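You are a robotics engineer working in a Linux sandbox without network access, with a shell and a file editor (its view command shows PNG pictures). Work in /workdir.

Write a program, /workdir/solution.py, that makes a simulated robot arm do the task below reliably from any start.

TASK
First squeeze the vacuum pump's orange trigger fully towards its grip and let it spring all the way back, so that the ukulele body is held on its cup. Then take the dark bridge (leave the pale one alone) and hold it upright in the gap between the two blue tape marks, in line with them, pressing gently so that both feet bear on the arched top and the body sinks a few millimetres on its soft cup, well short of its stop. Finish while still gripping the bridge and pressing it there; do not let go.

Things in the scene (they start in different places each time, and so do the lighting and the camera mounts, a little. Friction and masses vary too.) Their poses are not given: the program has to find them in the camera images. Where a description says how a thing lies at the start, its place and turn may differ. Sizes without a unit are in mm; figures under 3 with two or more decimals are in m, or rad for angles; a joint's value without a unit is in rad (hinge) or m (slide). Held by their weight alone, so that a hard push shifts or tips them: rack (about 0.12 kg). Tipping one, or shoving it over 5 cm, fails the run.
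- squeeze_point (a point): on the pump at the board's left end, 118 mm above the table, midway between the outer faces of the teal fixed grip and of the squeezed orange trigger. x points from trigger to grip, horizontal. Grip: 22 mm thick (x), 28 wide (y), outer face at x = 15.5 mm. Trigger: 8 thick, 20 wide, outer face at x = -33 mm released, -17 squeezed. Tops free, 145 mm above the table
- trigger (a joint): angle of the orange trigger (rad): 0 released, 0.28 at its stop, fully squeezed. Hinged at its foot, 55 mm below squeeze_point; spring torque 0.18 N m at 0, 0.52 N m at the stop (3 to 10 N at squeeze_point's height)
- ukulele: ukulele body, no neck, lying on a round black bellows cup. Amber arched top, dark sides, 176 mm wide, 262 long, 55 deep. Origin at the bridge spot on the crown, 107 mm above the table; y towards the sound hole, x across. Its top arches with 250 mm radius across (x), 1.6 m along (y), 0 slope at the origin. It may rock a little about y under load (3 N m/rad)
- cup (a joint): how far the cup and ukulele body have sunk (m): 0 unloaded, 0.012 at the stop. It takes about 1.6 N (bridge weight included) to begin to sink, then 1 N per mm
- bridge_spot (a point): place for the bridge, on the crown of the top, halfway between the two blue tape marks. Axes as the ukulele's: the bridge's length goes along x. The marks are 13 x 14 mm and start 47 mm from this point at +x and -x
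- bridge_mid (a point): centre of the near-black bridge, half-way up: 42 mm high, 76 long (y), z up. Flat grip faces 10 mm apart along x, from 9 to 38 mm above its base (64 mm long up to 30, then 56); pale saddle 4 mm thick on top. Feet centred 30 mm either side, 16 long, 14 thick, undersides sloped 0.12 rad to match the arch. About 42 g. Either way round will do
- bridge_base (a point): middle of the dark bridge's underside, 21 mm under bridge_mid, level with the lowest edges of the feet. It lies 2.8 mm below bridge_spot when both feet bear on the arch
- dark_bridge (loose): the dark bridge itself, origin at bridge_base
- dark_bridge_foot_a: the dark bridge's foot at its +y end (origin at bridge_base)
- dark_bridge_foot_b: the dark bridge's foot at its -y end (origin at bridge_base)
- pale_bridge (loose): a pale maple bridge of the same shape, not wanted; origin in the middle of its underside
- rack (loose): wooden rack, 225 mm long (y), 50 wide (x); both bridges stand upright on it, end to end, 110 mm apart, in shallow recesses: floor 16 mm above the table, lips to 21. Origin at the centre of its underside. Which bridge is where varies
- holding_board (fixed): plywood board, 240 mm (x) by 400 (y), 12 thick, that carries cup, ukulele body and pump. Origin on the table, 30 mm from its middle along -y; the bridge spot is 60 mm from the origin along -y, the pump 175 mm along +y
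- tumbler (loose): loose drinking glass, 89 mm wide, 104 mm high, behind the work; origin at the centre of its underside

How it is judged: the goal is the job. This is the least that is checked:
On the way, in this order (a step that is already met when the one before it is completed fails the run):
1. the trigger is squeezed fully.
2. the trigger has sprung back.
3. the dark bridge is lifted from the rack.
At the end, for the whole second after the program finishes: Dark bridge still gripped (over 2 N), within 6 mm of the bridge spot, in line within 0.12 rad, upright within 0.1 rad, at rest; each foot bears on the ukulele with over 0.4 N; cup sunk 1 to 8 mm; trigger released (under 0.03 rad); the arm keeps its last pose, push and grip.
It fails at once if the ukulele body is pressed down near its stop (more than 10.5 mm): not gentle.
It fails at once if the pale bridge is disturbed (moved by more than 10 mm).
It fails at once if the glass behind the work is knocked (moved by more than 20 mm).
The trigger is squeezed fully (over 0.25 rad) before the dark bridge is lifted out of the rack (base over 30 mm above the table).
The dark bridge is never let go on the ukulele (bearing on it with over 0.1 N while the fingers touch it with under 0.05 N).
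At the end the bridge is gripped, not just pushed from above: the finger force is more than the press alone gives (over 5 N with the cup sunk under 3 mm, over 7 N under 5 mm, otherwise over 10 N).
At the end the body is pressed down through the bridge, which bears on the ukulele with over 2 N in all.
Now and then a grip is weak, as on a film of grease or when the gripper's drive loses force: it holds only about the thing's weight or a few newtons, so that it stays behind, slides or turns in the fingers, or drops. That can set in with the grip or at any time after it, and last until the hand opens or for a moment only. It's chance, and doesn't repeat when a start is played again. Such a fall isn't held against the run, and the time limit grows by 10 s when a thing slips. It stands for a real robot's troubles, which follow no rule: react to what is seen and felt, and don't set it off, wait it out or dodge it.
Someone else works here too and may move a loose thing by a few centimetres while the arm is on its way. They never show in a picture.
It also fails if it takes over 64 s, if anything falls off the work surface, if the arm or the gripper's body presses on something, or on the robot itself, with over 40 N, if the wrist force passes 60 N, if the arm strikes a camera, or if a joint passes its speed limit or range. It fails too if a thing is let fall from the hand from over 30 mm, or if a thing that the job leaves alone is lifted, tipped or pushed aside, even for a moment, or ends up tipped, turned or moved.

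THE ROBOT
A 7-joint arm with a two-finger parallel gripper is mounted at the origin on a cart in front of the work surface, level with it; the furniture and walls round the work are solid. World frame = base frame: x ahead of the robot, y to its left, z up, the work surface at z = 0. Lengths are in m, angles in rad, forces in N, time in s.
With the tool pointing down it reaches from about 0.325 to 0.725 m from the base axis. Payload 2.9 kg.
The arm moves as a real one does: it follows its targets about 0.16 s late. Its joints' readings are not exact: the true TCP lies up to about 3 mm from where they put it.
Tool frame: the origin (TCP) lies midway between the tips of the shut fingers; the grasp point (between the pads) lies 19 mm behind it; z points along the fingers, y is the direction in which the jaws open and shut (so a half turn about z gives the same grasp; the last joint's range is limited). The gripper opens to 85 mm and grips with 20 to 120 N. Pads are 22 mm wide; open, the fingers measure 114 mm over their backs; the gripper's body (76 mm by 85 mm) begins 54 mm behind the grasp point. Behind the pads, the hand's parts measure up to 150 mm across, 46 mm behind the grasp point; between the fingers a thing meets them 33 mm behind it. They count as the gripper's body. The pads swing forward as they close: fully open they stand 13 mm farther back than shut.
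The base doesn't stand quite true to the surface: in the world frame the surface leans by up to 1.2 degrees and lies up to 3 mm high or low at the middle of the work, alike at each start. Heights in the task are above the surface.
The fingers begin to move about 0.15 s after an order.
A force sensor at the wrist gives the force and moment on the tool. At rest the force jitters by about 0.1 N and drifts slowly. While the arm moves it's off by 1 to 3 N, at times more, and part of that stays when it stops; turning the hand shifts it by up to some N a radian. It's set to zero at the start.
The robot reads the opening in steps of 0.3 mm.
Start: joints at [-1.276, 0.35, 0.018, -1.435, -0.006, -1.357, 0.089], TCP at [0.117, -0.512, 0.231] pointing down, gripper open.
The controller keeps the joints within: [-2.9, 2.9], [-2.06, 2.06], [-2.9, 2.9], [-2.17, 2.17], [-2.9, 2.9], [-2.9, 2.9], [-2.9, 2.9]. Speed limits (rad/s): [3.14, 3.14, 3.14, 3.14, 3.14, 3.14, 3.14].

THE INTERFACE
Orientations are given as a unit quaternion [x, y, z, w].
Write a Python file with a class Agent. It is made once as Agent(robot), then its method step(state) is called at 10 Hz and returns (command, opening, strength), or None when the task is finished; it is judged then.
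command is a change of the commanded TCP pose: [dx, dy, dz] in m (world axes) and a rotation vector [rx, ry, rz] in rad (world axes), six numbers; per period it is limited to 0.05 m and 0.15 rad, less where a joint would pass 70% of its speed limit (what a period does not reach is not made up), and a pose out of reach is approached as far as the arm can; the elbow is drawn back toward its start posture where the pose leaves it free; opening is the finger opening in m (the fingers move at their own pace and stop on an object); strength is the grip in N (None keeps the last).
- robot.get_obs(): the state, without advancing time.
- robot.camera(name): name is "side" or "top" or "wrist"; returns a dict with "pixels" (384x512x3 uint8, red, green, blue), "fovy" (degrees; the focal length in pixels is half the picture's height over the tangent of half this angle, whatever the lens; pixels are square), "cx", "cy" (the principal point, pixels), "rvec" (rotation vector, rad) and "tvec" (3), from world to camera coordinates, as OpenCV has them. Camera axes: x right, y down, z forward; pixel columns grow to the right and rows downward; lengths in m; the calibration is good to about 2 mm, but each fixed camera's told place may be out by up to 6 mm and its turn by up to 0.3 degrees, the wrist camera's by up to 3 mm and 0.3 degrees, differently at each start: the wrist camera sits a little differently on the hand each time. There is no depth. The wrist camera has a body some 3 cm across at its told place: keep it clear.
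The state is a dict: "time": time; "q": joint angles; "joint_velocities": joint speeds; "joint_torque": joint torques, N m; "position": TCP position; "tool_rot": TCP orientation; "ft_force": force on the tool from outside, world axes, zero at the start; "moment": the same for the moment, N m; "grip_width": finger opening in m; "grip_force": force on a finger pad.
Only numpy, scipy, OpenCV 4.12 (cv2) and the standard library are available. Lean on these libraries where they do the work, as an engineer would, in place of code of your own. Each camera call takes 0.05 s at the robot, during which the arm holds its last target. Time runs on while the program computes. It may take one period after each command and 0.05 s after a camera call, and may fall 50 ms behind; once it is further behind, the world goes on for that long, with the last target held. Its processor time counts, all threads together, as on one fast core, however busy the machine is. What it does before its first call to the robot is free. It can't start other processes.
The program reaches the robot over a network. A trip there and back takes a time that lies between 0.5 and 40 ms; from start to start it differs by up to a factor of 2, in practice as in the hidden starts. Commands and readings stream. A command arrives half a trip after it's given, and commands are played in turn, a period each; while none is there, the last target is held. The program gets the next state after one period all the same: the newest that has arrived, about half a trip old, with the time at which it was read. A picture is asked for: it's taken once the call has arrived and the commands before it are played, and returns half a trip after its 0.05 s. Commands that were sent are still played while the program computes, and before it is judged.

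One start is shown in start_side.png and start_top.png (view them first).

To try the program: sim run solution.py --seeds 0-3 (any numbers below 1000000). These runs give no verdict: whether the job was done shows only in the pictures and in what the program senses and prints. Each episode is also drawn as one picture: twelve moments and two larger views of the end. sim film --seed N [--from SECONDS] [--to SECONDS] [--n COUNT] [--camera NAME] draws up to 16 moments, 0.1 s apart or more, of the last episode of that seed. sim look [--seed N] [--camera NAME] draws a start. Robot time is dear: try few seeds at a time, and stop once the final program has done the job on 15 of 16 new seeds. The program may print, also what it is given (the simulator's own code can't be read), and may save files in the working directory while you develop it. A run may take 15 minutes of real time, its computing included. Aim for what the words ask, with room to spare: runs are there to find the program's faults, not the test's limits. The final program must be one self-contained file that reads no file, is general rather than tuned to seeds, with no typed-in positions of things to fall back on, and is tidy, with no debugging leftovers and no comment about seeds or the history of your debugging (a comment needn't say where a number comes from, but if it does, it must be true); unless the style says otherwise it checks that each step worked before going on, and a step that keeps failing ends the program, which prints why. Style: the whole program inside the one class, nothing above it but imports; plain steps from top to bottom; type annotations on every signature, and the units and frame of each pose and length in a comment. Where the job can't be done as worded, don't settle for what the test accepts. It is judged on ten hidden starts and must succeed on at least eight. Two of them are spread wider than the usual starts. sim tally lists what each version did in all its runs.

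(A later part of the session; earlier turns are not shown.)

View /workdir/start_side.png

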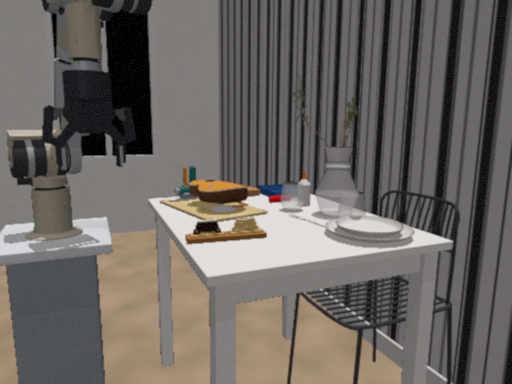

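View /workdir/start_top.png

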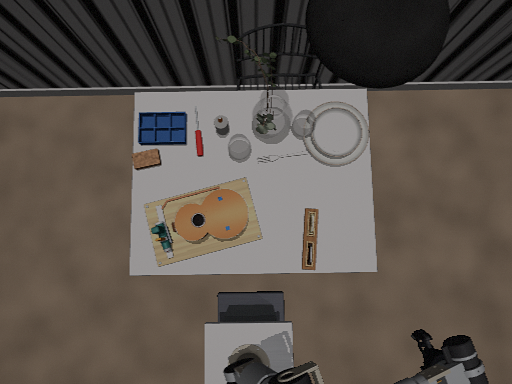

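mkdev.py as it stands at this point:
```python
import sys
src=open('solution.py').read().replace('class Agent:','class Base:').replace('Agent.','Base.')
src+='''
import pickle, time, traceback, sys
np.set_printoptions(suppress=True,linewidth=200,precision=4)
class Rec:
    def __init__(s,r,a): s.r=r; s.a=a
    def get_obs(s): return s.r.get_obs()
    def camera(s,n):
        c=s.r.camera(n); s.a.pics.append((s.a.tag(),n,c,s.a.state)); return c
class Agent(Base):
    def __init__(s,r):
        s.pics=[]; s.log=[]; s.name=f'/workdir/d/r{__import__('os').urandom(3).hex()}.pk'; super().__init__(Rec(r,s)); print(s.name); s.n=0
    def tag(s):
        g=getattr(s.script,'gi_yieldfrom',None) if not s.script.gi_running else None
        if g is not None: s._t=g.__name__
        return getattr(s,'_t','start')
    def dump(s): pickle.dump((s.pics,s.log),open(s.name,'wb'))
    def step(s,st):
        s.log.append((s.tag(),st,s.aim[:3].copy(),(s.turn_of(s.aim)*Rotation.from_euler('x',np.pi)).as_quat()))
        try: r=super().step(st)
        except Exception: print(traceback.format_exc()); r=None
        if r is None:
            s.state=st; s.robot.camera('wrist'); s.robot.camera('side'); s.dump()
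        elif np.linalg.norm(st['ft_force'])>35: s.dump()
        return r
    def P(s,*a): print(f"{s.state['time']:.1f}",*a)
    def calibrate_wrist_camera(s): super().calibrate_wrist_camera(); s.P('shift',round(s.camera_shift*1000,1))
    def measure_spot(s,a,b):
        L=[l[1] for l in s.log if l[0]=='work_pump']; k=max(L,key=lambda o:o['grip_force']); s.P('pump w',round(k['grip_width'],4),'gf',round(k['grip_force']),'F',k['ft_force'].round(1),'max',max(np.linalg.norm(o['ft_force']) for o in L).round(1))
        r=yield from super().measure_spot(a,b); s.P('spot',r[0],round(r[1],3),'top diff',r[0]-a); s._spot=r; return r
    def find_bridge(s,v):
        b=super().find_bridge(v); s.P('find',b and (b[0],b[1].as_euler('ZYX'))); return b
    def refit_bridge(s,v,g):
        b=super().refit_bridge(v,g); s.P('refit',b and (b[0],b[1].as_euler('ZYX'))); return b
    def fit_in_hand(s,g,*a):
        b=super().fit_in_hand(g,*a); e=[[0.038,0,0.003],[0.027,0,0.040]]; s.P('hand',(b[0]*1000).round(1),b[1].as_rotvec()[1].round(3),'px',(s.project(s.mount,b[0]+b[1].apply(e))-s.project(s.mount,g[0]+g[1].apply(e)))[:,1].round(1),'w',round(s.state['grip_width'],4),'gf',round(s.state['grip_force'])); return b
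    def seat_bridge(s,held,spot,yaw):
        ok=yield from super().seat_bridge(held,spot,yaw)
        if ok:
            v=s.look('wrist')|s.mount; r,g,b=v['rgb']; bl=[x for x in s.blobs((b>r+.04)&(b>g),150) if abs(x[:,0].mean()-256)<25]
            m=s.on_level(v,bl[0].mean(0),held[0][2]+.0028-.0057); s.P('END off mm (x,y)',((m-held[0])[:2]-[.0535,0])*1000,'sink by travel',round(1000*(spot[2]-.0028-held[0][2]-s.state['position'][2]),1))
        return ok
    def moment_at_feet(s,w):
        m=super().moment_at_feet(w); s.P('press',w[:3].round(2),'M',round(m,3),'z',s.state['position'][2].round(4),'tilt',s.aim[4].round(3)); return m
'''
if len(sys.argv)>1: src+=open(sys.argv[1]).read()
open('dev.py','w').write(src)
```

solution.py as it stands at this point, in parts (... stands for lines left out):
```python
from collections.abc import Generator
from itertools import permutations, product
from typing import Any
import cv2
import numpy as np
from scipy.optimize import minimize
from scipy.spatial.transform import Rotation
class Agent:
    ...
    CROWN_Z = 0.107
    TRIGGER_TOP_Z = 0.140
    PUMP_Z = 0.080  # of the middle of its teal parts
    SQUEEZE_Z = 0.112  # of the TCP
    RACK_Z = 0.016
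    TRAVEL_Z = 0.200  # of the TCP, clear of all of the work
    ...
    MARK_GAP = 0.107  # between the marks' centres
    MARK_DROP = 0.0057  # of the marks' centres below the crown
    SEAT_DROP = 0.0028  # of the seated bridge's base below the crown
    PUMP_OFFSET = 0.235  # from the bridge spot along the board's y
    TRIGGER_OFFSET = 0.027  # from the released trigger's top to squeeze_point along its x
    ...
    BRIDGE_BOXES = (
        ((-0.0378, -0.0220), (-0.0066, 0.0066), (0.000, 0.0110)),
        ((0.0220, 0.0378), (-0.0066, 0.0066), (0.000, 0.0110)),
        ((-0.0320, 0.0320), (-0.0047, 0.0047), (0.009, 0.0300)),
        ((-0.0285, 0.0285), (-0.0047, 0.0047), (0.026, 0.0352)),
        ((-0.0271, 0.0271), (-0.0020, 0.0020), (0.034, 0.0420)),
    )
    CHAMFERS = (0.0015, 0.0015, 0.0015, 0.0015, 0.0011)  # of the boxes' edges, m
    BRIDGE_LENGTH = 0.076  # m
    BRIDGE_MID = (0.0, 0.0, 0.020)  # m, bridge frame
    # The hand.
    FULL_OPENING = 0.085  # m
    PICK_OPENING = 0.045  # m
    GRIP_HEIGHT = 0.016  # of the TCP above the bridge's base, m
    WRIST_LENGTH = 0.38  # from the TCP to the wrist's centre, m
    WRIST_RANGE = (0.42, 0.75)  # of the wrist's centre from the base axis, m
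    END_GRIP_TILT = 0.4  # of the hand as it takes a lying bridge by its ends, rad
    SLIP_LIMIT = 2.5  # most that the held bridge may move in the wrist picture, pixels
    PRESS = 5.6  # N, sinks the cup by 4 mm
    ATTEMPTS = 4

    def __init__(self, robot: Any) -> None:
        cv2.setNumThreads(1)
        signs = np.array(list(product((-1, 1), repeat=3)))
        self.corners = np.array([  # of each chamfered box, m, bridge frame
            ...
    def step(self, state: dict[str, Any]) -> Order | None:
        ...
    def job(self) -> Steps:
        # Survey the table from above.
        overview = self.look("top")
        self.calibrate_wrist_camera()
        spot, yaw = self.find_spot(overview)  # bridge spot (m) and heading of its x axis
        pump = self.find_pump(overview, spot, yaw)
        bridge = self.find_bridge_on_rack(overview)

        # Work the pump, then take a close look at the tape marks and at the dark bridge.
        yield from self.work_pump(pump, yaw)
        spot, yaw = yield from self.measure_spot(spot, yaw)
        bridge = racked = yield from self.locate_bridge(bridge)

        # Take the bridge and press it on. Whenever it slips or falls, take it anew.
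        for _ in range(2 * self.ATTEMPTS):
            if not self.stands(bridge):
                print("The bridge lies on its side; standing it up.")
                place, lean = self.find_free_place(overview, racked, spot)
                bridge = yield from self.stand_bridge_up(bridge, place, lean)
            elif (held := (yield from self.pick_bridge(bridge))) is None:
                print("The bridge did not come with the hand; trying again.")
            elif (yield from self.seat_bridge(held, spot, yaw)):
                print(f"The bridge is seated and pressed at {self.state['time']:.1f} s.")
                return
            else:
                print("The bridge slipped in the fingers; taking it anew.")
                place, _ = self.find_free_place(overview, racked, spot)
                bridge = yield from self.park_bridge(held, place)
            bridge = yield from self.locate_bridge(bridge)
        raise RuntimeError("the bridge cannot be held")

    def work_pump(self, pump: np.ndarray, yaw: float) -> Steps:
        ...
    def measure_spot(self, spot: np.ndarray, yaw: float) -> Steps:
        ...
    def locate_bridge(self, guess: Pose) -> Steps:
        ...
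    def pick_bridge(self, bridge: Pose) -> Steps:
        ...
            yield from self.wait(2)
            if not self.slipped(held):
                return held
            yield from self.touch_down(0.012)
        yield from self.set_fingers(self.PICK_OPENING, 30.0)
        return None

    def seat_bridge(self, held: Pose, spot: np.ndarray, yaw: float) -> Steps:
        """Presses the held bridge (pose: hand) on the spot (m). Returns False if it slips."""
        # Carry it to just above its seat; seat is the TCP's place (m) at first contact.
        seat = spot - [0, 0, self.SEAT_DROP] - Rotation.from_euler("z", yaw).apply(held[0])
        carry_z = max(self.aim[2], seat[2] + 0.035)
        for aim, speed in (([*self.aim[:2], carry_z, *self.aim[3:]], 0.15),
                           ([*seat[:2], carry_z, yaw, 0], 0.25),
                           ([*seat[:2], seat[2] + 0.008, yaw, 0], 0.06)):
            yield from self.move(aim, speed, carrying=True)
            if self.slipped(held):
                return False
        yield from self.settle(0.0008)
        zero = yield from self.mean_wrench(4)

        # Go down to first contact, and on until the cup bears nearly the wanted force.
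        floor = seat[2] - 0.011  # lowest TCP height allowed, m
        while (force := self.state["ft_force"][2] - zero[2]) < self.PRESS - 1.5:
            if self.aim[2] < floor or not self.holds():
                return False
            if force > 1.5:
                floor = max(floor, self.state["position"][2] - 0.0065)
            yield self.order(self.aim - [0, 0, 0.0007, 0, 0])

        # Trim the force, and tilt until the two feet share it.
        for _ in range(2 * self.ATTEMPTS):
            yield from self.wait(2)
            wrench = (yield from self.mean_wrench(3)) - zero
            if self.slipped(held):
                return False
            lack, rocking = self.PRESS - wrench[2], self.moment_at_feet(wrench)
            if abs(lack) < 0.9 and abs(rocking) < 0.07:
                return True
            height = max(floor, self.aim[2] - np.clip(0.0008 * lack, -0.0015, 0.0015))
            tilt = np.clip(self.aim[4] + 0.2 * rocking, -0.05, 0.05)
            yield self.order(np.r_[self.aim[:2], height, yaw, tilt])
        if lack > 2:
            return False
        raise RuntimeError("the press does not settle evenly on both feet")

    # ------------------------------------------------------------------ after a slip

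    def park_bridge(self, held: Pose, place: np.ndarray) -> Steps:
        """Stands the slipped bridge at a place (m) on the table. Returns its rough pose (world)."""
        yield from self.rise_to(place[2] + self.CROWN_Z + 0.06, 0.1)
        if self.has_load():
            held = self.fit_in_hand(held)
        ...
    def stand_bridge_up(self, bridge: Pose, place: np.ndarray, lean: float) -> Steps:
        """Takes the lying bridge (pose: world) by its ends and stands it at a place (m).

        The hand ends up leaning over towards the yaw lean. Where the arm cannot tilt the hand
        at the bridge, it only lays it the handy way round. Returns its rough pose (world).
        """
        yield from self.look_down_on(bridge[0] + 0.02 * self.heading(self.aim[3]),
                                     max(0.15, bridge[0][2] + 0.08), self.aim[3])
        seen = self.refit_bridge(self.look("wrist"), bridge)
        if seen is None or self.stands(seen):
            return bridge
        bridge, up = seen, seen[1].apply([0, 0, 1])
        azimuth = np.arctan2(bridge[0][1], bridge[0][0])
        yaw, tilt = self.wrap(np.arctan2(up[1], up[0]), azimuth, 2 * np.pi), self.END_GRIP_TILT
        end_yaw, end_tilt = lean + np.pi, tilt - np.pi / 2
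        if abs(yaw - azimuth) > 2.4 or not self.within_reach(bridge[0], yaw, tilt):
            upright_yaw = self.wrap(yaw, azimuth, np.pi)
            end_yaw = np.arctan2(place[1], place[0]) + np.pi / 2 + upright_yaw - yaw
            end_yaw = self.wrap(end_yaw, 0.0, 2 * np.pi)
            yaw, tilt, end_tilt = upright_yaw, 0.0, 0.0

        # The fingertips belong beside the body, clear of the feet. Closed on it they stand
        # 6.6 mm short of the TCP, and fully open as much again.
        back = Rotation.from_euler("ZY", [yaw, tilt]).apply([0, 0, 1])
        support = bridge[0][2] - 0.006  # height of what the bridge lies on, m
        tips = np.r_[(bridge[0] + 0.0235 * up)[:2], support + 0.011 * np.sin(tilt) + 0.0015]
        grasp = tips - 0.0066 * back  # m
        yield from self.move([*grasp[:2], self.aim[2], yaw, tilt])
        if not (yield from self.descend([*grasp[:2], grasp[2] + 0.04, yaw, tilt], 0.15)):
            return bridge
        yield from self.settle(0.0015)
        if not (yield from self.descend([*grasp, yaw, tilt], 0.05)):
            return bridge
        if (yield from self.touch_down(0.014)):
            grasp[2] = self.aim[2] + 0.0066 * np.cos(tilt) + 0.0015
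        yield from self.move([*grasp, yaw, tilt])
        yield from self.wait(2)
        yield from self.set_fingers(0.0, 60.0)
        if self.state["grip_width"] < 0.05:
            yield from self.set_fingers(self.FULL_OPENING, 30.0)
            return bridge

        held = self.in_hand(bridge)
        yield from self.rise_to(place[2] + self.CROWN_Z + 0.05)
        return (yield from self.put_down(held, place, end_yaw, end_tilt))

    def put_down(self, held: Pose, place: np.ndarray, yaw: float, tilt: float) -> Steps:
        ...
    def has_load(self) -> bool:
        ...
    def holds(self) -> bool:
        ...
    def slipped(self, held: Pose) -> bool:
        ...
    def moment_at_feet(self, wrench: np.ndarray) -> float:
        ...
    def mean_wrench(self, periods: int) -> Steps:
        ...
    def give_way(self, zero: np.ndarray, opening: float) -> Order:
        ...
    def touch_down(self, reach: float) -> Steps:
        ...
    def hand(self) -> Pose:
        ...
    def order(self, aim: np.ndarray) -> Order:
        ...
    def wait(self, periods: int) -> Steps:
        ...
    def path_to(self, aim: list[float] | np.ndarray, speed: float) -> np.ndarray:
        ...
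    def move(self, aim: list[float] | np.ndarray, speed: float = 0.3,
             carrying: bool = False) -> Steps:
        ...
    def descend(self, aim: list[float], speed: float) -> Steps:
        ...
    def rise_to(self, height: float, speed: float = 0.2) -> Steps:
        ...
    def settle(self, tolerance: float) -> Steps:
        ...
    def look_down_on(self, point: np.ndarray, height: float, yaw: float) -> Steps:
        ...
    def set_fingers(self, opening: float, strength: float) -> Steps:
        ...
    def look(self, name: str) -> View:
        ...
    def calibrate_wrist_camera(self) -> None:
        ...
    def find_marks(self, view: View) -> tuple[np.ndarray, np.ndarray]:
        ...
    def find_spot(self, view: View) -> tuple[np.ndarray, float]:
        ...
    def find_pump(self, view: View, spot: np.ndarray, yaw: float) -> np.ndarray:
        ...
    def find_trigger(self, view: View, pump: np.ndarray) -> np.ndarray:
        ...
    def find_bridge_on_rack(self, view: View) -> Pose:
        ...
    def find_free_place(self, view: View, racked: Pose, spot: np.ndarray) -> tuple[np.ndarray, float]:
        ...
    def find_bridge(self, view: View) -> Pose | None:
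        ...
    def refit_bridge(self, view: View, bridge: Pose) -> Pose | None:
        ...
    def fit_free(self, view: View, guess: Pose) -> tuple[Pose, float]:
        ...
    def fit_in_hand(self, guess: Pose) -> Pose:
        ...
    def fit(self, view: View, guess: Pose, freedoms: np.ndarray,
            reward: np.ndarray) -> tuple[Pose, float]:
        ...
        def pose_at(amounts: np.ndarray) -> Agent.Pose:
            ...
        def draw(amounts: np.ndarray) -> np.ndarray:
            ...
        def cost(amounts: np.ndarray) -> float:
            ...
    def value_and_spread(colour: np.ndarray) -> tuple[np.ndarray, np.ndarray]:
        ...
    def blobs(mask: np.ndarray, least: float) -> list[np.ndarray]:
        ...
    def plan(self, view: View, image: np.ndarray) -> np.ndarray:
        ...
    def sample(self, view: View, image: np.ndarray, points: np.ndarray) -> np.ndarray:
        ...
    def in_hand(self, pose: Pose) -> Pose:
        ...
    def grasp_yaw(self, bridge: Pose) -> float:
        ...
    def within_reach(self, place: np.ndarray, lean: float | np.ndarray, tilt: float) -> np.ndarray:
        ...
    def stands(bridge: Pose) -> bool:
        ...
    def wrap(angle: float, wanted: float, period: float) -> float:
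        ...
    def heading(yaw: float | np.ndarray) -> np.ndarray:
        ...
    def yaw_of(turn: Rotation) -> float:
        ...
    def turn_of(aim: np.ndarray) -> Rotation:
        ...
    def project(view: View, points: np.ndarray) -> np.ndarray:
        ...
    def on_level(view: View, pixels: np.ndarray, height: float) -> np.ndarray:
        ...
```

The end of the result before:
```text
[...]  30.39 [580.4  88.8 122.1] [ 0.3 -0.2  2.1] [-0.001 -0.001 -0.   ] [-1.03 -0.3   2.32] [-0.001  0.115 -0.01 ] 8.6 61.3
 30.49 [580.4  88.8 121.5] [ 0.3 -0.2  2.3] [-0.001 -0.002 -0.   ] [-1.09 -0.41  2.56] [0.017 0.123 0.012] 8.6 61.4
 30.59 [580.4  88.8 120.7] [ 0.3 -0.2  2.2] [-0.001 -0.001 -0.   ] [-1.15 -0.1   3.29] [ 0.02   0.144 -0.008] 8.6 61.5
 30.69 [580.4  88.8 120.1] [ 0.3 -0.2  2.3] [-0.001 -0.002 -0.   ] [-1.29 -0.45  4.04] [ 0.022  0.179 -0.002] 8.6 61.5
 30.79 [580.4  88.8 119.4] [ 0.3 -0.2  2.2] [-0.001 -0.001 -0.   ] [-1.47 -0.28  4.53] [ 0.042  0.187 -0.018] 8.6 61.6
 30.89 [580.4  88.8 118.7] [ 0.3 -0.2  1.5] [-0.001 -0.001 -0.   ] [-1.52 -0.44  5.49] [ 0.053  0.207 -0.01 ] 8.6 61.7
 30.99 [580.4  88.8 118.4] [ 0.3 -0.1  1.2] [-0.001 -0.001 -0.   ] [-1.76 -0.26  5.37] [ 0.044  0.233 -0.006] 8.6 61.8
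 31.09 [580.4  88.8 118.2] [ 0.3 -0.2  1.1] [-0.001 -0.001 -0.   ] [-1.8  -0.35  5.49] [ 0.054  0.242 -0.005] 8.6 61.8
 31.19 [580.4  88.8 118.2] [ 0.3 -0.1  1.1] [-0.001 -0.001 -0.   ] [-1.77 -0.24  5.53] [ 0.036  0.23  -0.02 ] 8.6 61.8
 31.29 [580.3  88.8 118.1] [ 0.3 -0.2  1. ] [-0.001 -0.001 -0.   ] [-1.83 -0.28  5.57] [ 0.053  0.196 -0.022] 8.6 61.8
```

```bash
cd /workdir; python3 - <<'E'
s=open('solution.py').read()
a=s.index("        # Carry it to just above its seat"); b=s.index("    # ------------------------------------------------------------------ after a slip")
s=s[:a]+'''        # Carry it over its seat; seat is the TCP's place (m) at first contact.
        seat = spot - [0, 0, self.SEAT_DROP] - Rotation.from_euler("z", yaw).apply(held[0])
        carry_z = max(self.aim[2], seat[2] + 0.035)
        for aim, speed in (([*self.aim[:2], carry_z, *self.aim[3:]], 0.15),
                           ([*seat[:2], carry_z, yaw, 0], 0.25)):
            yield from self.move(aim, speed, carrying=True)
            if self.slipped(held):
                return False

        # Press. If the feet bear unevenly, lift off, tilt to suit and press again.
        tilt = 0.0
        for _ in range(self.ATTEMPTS):
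            yield from self.move([*seat[:2], seat[2] + 0.006, yaw, tilt], 0.05, carrying=True)
            if self.slipped(held):
                return False
            yield from self.settle(0.001)
            wrench = yield from self.press(seat[2] - 0.011)
            if wrench is None or self.slipped(held):
                return False
            rocking = self.moment_at_feet(wrench)
            if wrench[2] / 2 - abs(rocking) / self.FOOT_GAP > 1.2:  # force on the lighter foot
                return True
            tilt = np.clip(tilt + rocking / self.ROCK_STIFFNESS, -0.06, 0.06)
        raise RuntimeError("the bridge's feet do not bear evenly")

    def press(self, floor: float) -> Steps:
        """Presses down on the cup, with the TCP no lower than floor (m).

        Returns the force (N) and moment (N m) of the press, or None if the force does not build up.
        """
        zero = yield from self.mean_wrench(3)
        while (force := self.state["ft_force"][2] - zero[2]) < self.PRESS - 1.5:
            if self.aim[2] < floor or not self.holds():
                return None
            if force > 1.5:
                floor = max(floor, self.state["position"][2] - 0.008)
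            yield self.order(self.aim - [0, 0, 0.0007, 0, 0])
        for _ in range(self.ATTEMPTS):
            yield from self.wait(3)
            wrench = (yield from self.mean_wrench(3)) - zero
            lack = self.PRESS - wrench[2]
            if abs(lack) < 1.0:
                return wrench
            sink = np.clip(0.0008 * lack, -0.002, 0.001)  # m
            yield self.order(np.r_[self.aim[:2], max(floor, self.aim[2] - sink), self.aim[3:]])
        return None

'''+s[b:]
s=s.replace("    PRESS = 5.6  # N, sinks the cup by 4 mm","    PRESS = 5.7  # N, sinks the cup by about 4 mm\n    ROCK_STIFFNESS = 3.0  # of the ukulele on its cup, N m/rad")
s=s.replace("    BRIDGE_MID =","    FOOT_GAP = 0.060  # between the feet's centres, m\n    BRIDGE_MID =")
open('solution.py','w').write(s)
E
cat > inj1.py <<'E'
class Agent(Agent):
    def slipped(s,held):
        r=super().slipped(held)
        if s.tag()=='seat_bridge' and s.state['ft_force'][2]>4 and not s.n: s.n=1; s.P('INJECT slip'); return True
        return r
E
cat > inj2.py <<'E'
class Agent(Agent):
    def seat_bridge(s,held,spot,yaw):
        if s.n: return (yield from super().seat_bridge(held,spot,yaw))
        s.n=1
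        rng=np.random.default_rng(int(spot[0]*1e6))
        place=s.ov(); y=rng.uniform(-1.5,1.5); side=rng.choice([-1,1])
        yield from s.rise_to(.12)
        yield from s.put_down(held,place,y,0)
        s.opening=0; d=s.heading(y+np.pi/2)*side
        yield from s.move([*(place+.03*d)[:2],place[2]+.06,y,0]); yield from s.move([*(place+.03*d)[:2],place[2]+.032,y,0])
        yield from s.move([*(place-.012*d)[:2],place[2]+.032,y,0],.1); yield from s.rise_to(.15); s.P('INJECT toppled',y,side)
        return False
    def find_bridge_on_rack(s,v):
        b=super().find_bridge_on_rack(v); s.ov=lambda: s.find_free_place(v,b,s._spot[0])[0]+[.02,0,0]; return b
E
python3 mkdev.py inj1.py; sim run dev.py --seeds 8,9 | grep -v ' hand '; python3 mkdev.py inj2.py; sim run dev.py --seeds 11,13 | grep -v ' hand '
```

```text
seed 8: ran (50.04 s, 0.3 s of it while the program computed)
  peaks (forces smoothed over 0.04 s; joint_speed as a share of its limit): {'wrist_N': 12.05, 'joint_speed': 0.33}
  printed:
    /workdir/d/rb52822.pk
    0.3 shift -1.1
    12.2 pump w 0.033 gf 30 F [1.6 1.9 6.5] max 12.1
    16.0 spot [ 0.5835 -0.0165  0.1067] 0.165 top diff [ 0.0007  0.0022 -0.0003]
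    17.7 find (array([ 0.4648, -0.2651,  0.0205]), array([0.296, 0.   , 0.   ]))
    19.0 refit (array([ 0.463 , -0.2648,  0.0152]), array([0.3014, 0.    , 0.    ]))
    20.6 refit (array([ 0.4633, -0.2648,  0.0178]), array([0.297, 0.   , 0.   ]))
    28.5 INJECT slip
    The bridge slipped in the fingers; taking it anew.
    37.6 find (array([ 0.5069, -0.3918,  0.0029]), array([0.1504, 0.    , 0.    ]))
    38.6 refit (array([ 0.5055, -0.3916, -0.0009]), array([0.1482, 0.    , 0.    ]))
    40.0 refit (array([ 0.5057, -0.3917,  0.0002]), array([0.1517, 0.    , 0.    ]))
    48.5 press [-0.08  0.33  5.78] M -0.046 z 0.1145 tilt 0.0
    48.5 END off mm (x,y) [0.0673 0.9931] sink by travel 4.1
    The bridge is seated and pressed at 48.5 s.
seed 9: ran (51.33 s, 0.56 s of it while the program computed)
  peaks (forces smoothed over 0.04 s; joint_speed as a share of its limit): {'wrist_N': 12.53, 'joint_speed': 0.3}
  printed:
    /workdir/d/rec84d9.pk
    0.6 shift 1.3
    12.3 pump w 0.0339 gf 30 F [0.9 0.7 6.3] max 12.6
    16.2 spot [ 0.5759 -0.0445  0.1087] 0.155 top diff [-0.0056 -0.0009  0.0017]
    17.9 find (array([ 0.527 , -0.3439,  0.0178]), array([2.7586, 0.    , 0.    ]))
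    19.8 refit (array([ 0.5267, -0.3438,  0.0167]), array([2.7547, 0.    , 0.    ]))
    21.2 refit (array([ 0.5263, -0.3438,  0.0169]), array([2.7553, 0.    , 0.    ]))
    29.6 INJECT slip
    The bridge slipped in the fingers; taking it anew.
    38.4 find (array([ 0.3969, -0.4105,  0.0058]), array([0.1497, 0.    , 0.    ]))
    39.6 refit (array([ 0.3955, -0.4104,  0.0022]), array([0.1452, 0.    , 0.    ]))
    40.9 refit (array([ 0.3955, -0.4106,  0.0034]), array([0.1423, 0.    , 0.    ]))
    49.7 press [-0.62  0.27  5.3 ] M -0.039 z 0.1157 tilt 0.0
    49.7 END off mm (x,y) [-0.1544 -0.1965] sink by travel 5.4
    The bridge is seated and pressed at 49.7 s.
seed 8 drawn, picture: /workdir/pics/film_15_8.png
seed 9 drawn, picture: /workdir/pics/film_15_9.png
2 run
seed 11: stopped at 64.00 s: out of time (64.0 s, 0.47 s of it while the program computed)
  peaks (forces smoothed over 0.04 s; joint_speed as a share of its limit): {'wrist_N': 21.0, 'joint_speed': 0.48}
  printed:
    /workdir/d/r4f1f29.pk
    0.3 shift 0.7
    11.8 pump w 0.0339 gf 30 F [1.7 1.1 7.1] max 12.1
    15.1 spot [0.4905 0.0107 0.1087] -0.296 top diff [0.005  0.0025 0.0017]
    17.1 find (array([ 0.4439, -0.3902,  0.017 ]), array([0.1718, 0.    , 0.    ]))
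    18.5 refit (array([ 0.4431, -0.3898,  0.0156]), array([0.1705, 0.    , 0.    ]))
    19.9 refit (array([ 0.4435, -0.3895,  0.0171]), array([0.1688, 0.    , 0.    ]))
    30.5 INJECT toppled 0.2888788609033175 1
    The bridge slipped in the fingers; taking it anew.
    The bridge fell.
    32.0 find (array([ 0.4383, -0.223 ,  0.0091]), array([0.2936, 0.    , 1.5708]))
    The bridge lies on its side; standing it up.
    33.1 refit (array([ 0.4383, -0.2232,  0.0129]), array([0.2945, 0.    , 1.5708]))
    46.6 find (array([ 0.4579, -0.2111,  0.0106]), array([0.4657, 0.    , 1.5708]))
    The bridge lies on its side; standing it up.
    47.6 refit (array([ 0.4579, -0.2108,  0.0114]), array([0.4632, 0.    , 1.5708]))
    The bridge fell.
    58.5 find (array([ 0.4661, -0.1956,  0.0099]), array([0.4917, 0.    , 1.5708]))
    The bridge lies on its side; standing it up.
    59.5 refit (array([ 0.4649, -0.1952,  0.0081]), array([0.4939, 0.    , 1.5708]))
seed 13: stopped at 64.00 s: out of time (64.0 s, 0.62 s of it while the program computed)
  peaks (forces smoothed over 0.04 s; joint_speed as a share of its limit): {'wrist_N': 24.33, 'joint_speed': 0.57}
  printed:
    /workdir/d/r324797.pk
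    0.3 shift 1.4
    12.4 pump w 0.0345 gf 32 F [2.9 2.  8.7] max 13.9
    16.1 spot [0.5494 0.1068 0.1092] -0.155 top diff [-0.0039 -0.0001  0.0022]
    18.1 find (array([ 0.6315, -0.2477,  0.0188]), array([0.2698, 0.    , 0.    ]))
    19.4 refit (array([ 0.6299, -0.248 ,  0.0132]), array([0.2663, 0.    , 0.    ]))
    22.4 refit (array([ 0.6305, -0.2481,  0.0158]), array([0.2692, 0.    , 0.    ]))
    33.0 INJECT toppled -0.23338441493701234 1
    The bridge slipped in the fingers; taking it anew.
    The bridge fell.
    34.5 find (array([ 0.4488, -0.1468,  0.0137]), array([ 2.903 ,  0.    , -1.5708]))
    The bridge lies on its side; standing it up.
    35.5 refit (array([ 0.4479, -0.1475,  0.013 ]), array([ 2.9046,  0.    , -1.5708]))
    49.6 find (array([ 0.4853, -0.1441,  0.0108]), array([0.0572, 0.    , 1.5708]))
    The bridge lies on its side; standing it up.
    50.5 refit (array([ 0.4852, -0.1438,  0.0132]), array([0.0617, 0.    , 1.5708]))
    63.0 find (array([ 0.4854, -0.1322,  0.0143]), array([0.1412, 0.    , 1.5708]))
    The bridge lies on its side; standing it up.
seed 11 drawn, picture: /workdir/pics/film_17_11.png
seed 13 drawn, picture: /workdir/pics/film_17_13.png
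2 run
```

```bash
cd /workdir; sed -i "s/elif np.linalg.norm(st\['ft_force'\])>35: s.dump()/elif np.linalg.norm(st['ft_force'])>35 or 63.5<st['time']<63.65 or 73.5<st['time']<73.65: s.dump()/" mkdev.py; sim film --seed 11 --from 32 --to 47 --n 16 --camera wrist;  sim film --seed 11 --from 36 --to 46 --n 16 --camera side; ls -la d
```

```text
picture: /workdir/pics/part_1_11.png
picture: /workdir/pics/part_2_11.png
total 112728
drwxr-xr-x 2 agent agent     4096 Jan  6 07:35 .
drwxr-xr-x 5 agent agent     4096 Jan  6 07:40 ..
-rw-r--r-- 1 agent agent  9631830 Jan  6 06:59 b6.pk
-rw-r--r-- 1 agent agent  1770904 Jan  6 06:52 p0.pk
-rw-r--r-- 1 agent agent  4813976 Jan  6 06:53 p1.pk
-rw-r--r-- 1 agent agent  2983176 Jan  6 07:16 r02fa40.pk
-rw-r--r-- 1 agent agent 10217247 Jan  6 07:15 r2195618.pk
-rw-r--r-- 1 agent agent 10233654 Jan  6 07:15 r2195620.pk
-rw-r--r-- 1 agent agent 10221720 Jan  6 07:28 r4b681c.pk
-rw-r--r-- 1 agent agent 12610099 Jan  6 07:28 rb32d29.pk
-rw-r--r-- 1 agent agent 16238410 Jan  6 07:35 rb52822.pk
-rw-r--r-- 1 agent agent 10203327 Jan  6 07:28 re8fe23.pk
-rw-r--r-- 1 agent agent 16244326 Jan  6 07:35 rec84d9.pk
-rw-r--r-- 1 agent agent 10230255 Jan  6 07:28 rf7635a.pk
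```

View /workdir/pics/part_1_11.png

View /workdir/pics/part_2_11.png

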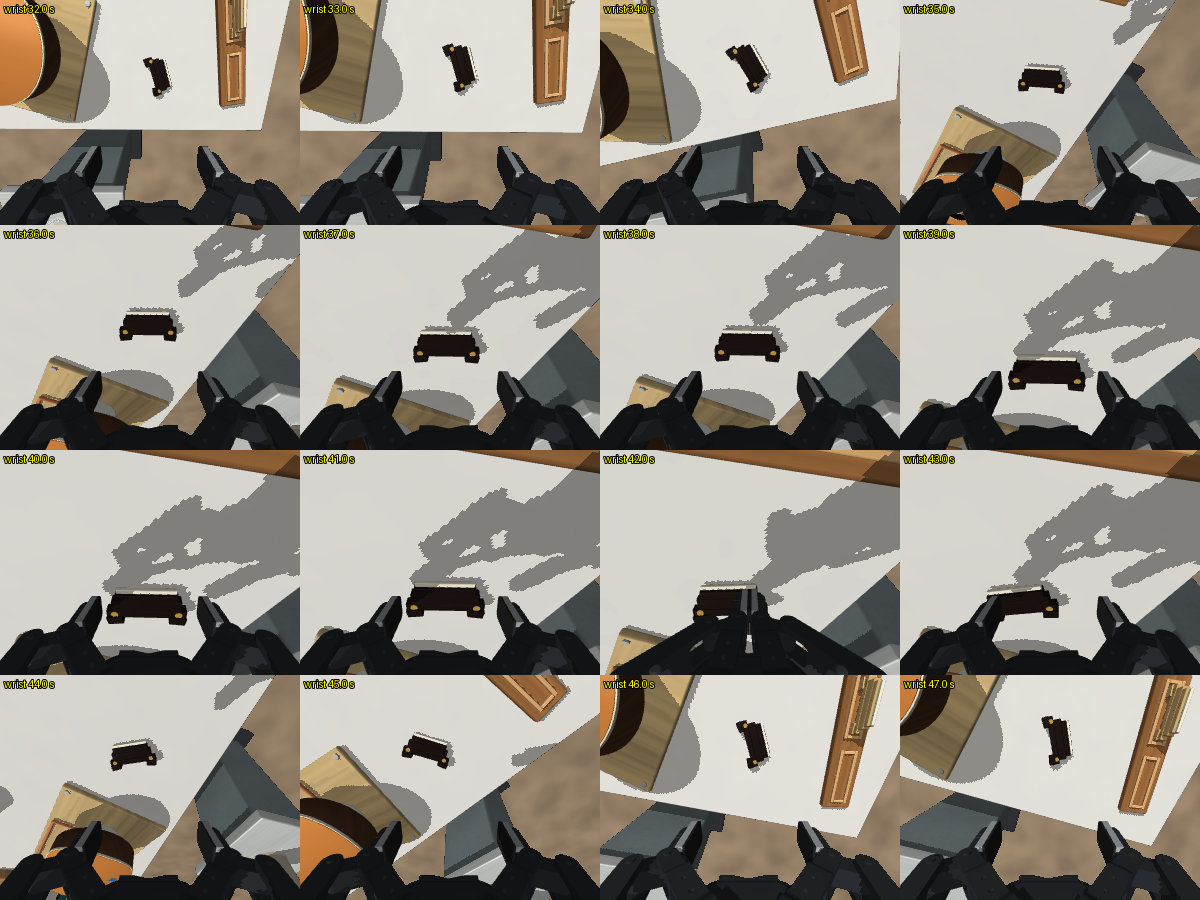

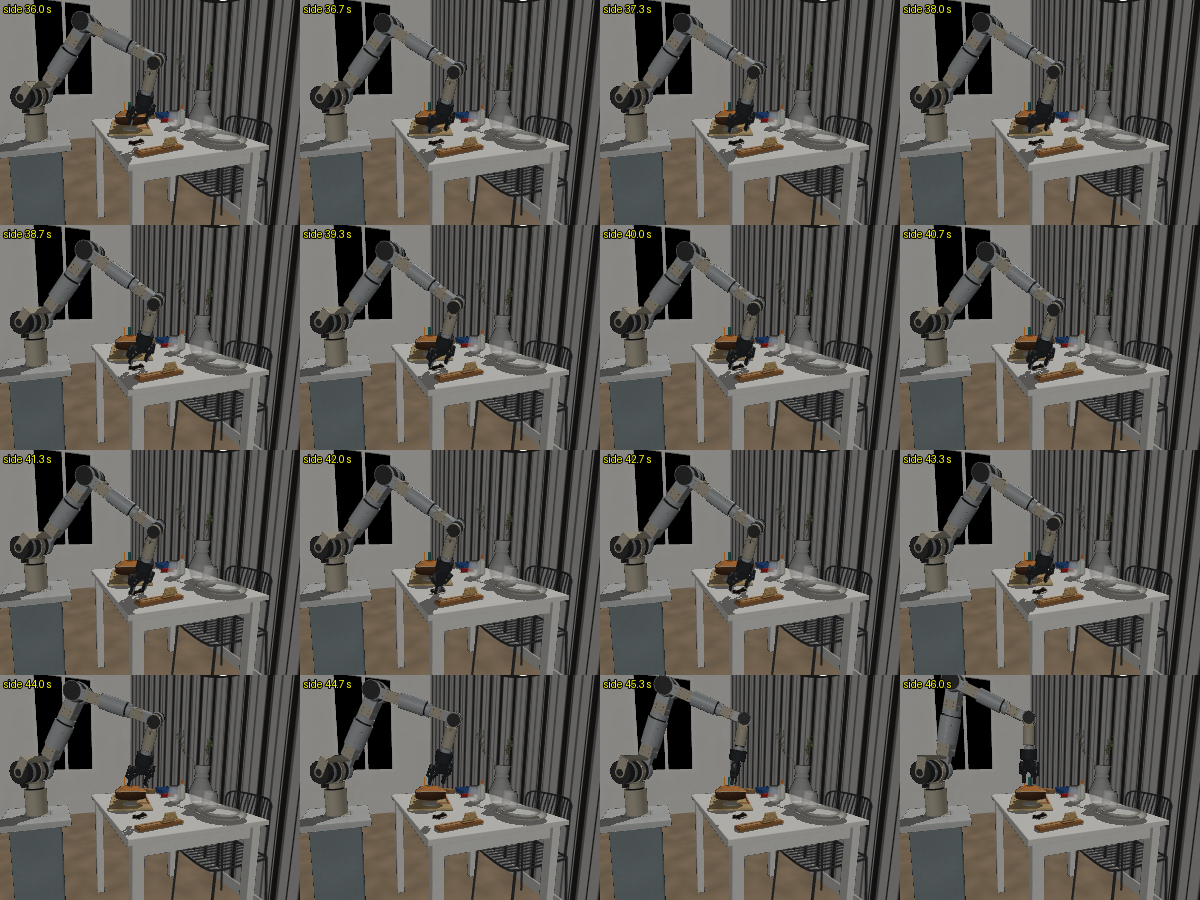

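```bash
cd /workdir; python3 - <<'E'
s=open('solution.py').read()
s=s.replace("""        if (yield from self.touch_down(0.014)):
            grasp[2] = self.aim[2] + 0.0066 * np.cos(tilt) + 0.0015
        yield from self.move([*grasp, yaw, tilt])
        yield from self.wait(2)
""","""        yield from self.touch_down(0.03)
        yield from self.rise_to(self.aim[2] + 0.0066 * np.cos(tilt) + 0.001)
""")
open('solution.py','w').write(s)
E
cat >> inj2.py <<'E'
    def work_pump(s,p,y):
        s.log.append(('work_pump',)+s.log[-1][1:]); return; yield
E
python3 mkdev.py inj2.py; sim run dev.py --seeds 11,13 | grep -v ' hand '
```

```text
seed 11: ran (76.59 s, 0.15 s of it while the program computed)
  peaks (forces smoothed over 0.04 s; joint_speed as a share of its limit): {'wrist_N': 11.17, 'joint_speed': 0.75}
  printed:
    /workdir/d/rceaf96.pk
    0.1 shift 0.8
    0.1 pump w 0.0855 gf 0 F [0. 0. 0.] max 0.0
    5.2 spot [0.4903 0.011  0.108 ] -0.295 top diff [0.0048 0.0027 0.001 ]
    7.3 find (array([ 0.4438, -0.3899,  0.0176]), array([0.1717, 0.    , 0.    ]))
    8.6 refit (array([ 0.4426, -0.3896,  0.0142]), array([0.1676, 0.    , 0.    ]))
    10.0 refit (array([ 0.4433, -0.3894,  0.0168]), array([0.1704, 0.    , 0.    ]))
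    The bridge did not come with the hand; trying again.
    15.1 find (array([ 0.4451, -0.3912,  0.0204]), array([0.1717, 0.    , 0.    ]))
    16.2 refit (array([ 0.4434, -0.3915,  0.0148]), array([0.1659, 0.    , 0.    ]))
    18.3 refit (array([ 0.4438, -0.3913,  0.0168]), array([0.165, 0.   , 0.   ]))
    29.6 INJECT toppled 1.1712074817647613 1
    The bridge slipped in the fingers; taking it anew.
    The bridge fell.
    32.3 find (array([ 0.4465, -0.2136,  0.0088]), array([1.175 , 0.    , 1.5708]))
    The bridge lies on its side; standing it up.
    33.2 refit (array([ 0.4461, -0.2142,  0.0092]), array([1.1822, 0.    , 1.5708]))
    The bridge fell.
    42.2 find (array([ 0.4437, -0.2152,  0.0102]), array([1.1391, 0.    , 1.5708]))
    The bridge lies on its side; standing it up.
    43.2 refit (array([ 0.4426, -0.2155,  0.0065]), array([1.1239, 0.    , 1.5708]))
    60.9 find (array([ 0.4394, -0.2137,  0.0022]), array([2.0697, 0.    , 0.    ]))
    63.8 refit (array([ 0.4403, -0.2139,  0.0038]), array([2.0661, 0.    , 0.    ]))
    65.6 refit (array([ 0.4402, -0.2143,  0.0032]), array([2.0698, 0.    , 0.    ]))
    75.0 press [-0.13  0.41  5.67] M -0.064 z 0.1173 tilt 0.0
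    75.0 END off mm (x,y) [-0.065  -0.1201] sink by travel 4.5
    The bridge is seated and pressed at 75.0 s.
seed 13: ran (57.46 s, 0.2 s of it while the program computed)
  peaks (forces smoothed over 0.04 s; joint_speed as a share of its limit): {'wrist_N': 13.6, 'joint_speed': 0.73}
  printed:
    /workdir/d/r6afaa5.pk
    0.1 shift 1.6
    0.1 pump w 0.0855 gf 0 F [0. 0. 0.] max 0.0
    5.6 spot [0.5491 0.1067 0.1095] -0.154 top diff [-0.0042 -0.0001  0.0025]
    7.5 find (array([ 0.6312, -0.2475,  0.0175]), array([0.2695, 0.    , 0.    ]))
    8.6 refit (array([ 0.6303, -0.2477,  0.014 ]), array([0.2687, 0.    , 0.    ]))
    10.3 refit (array([ 0.6299, -0.248 ,  0.0149]), array([0.2687, 0.    , 0.    ]))
    21.3 INJECT toppled -0.6737934075566722 -1
    The bridge slipped in the fingers; taking it anew.
    The bridge fell.
    23.3 find (array([ 0.4599, -0.1247,  0.0177]), array([2.4934, 0.    , 1.5708]))
    The bridge lies on its side; standing it up.
    24.2 refit (array([ 0.4589, -0.1254,  0.0128]), array([2.4869, 0.    , 1.5708]))
    43.0 find (array([ 0.4297, -0.1267,  0.0079]), array([2.5636, 0.    , 0.    ]))
    45.8 refit (array([ 0.4296, -0.1263,  0.0037]), array([2.5643, 0.    , 0.    ]))
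    47.8 refit (array([ 0.4299, -0.1269,  0.0055]), array([2.5633, 0.    , 0.    ]))
    55.9 press [ 0.31 -0.06  5.99] M 0.018 z 0.1154 tilt 0.0
    55.9 END off mm (x,y) [-0.6513 -0.7442] sink by travel 4.8
    The bridge is seated and pressed at 55.9 s.
seed 11 drawn, picture: /workdir/pics/film_19_11.png
seed 13 drawn, picture: /workdir/pics/film_19_13.png
2 run
```

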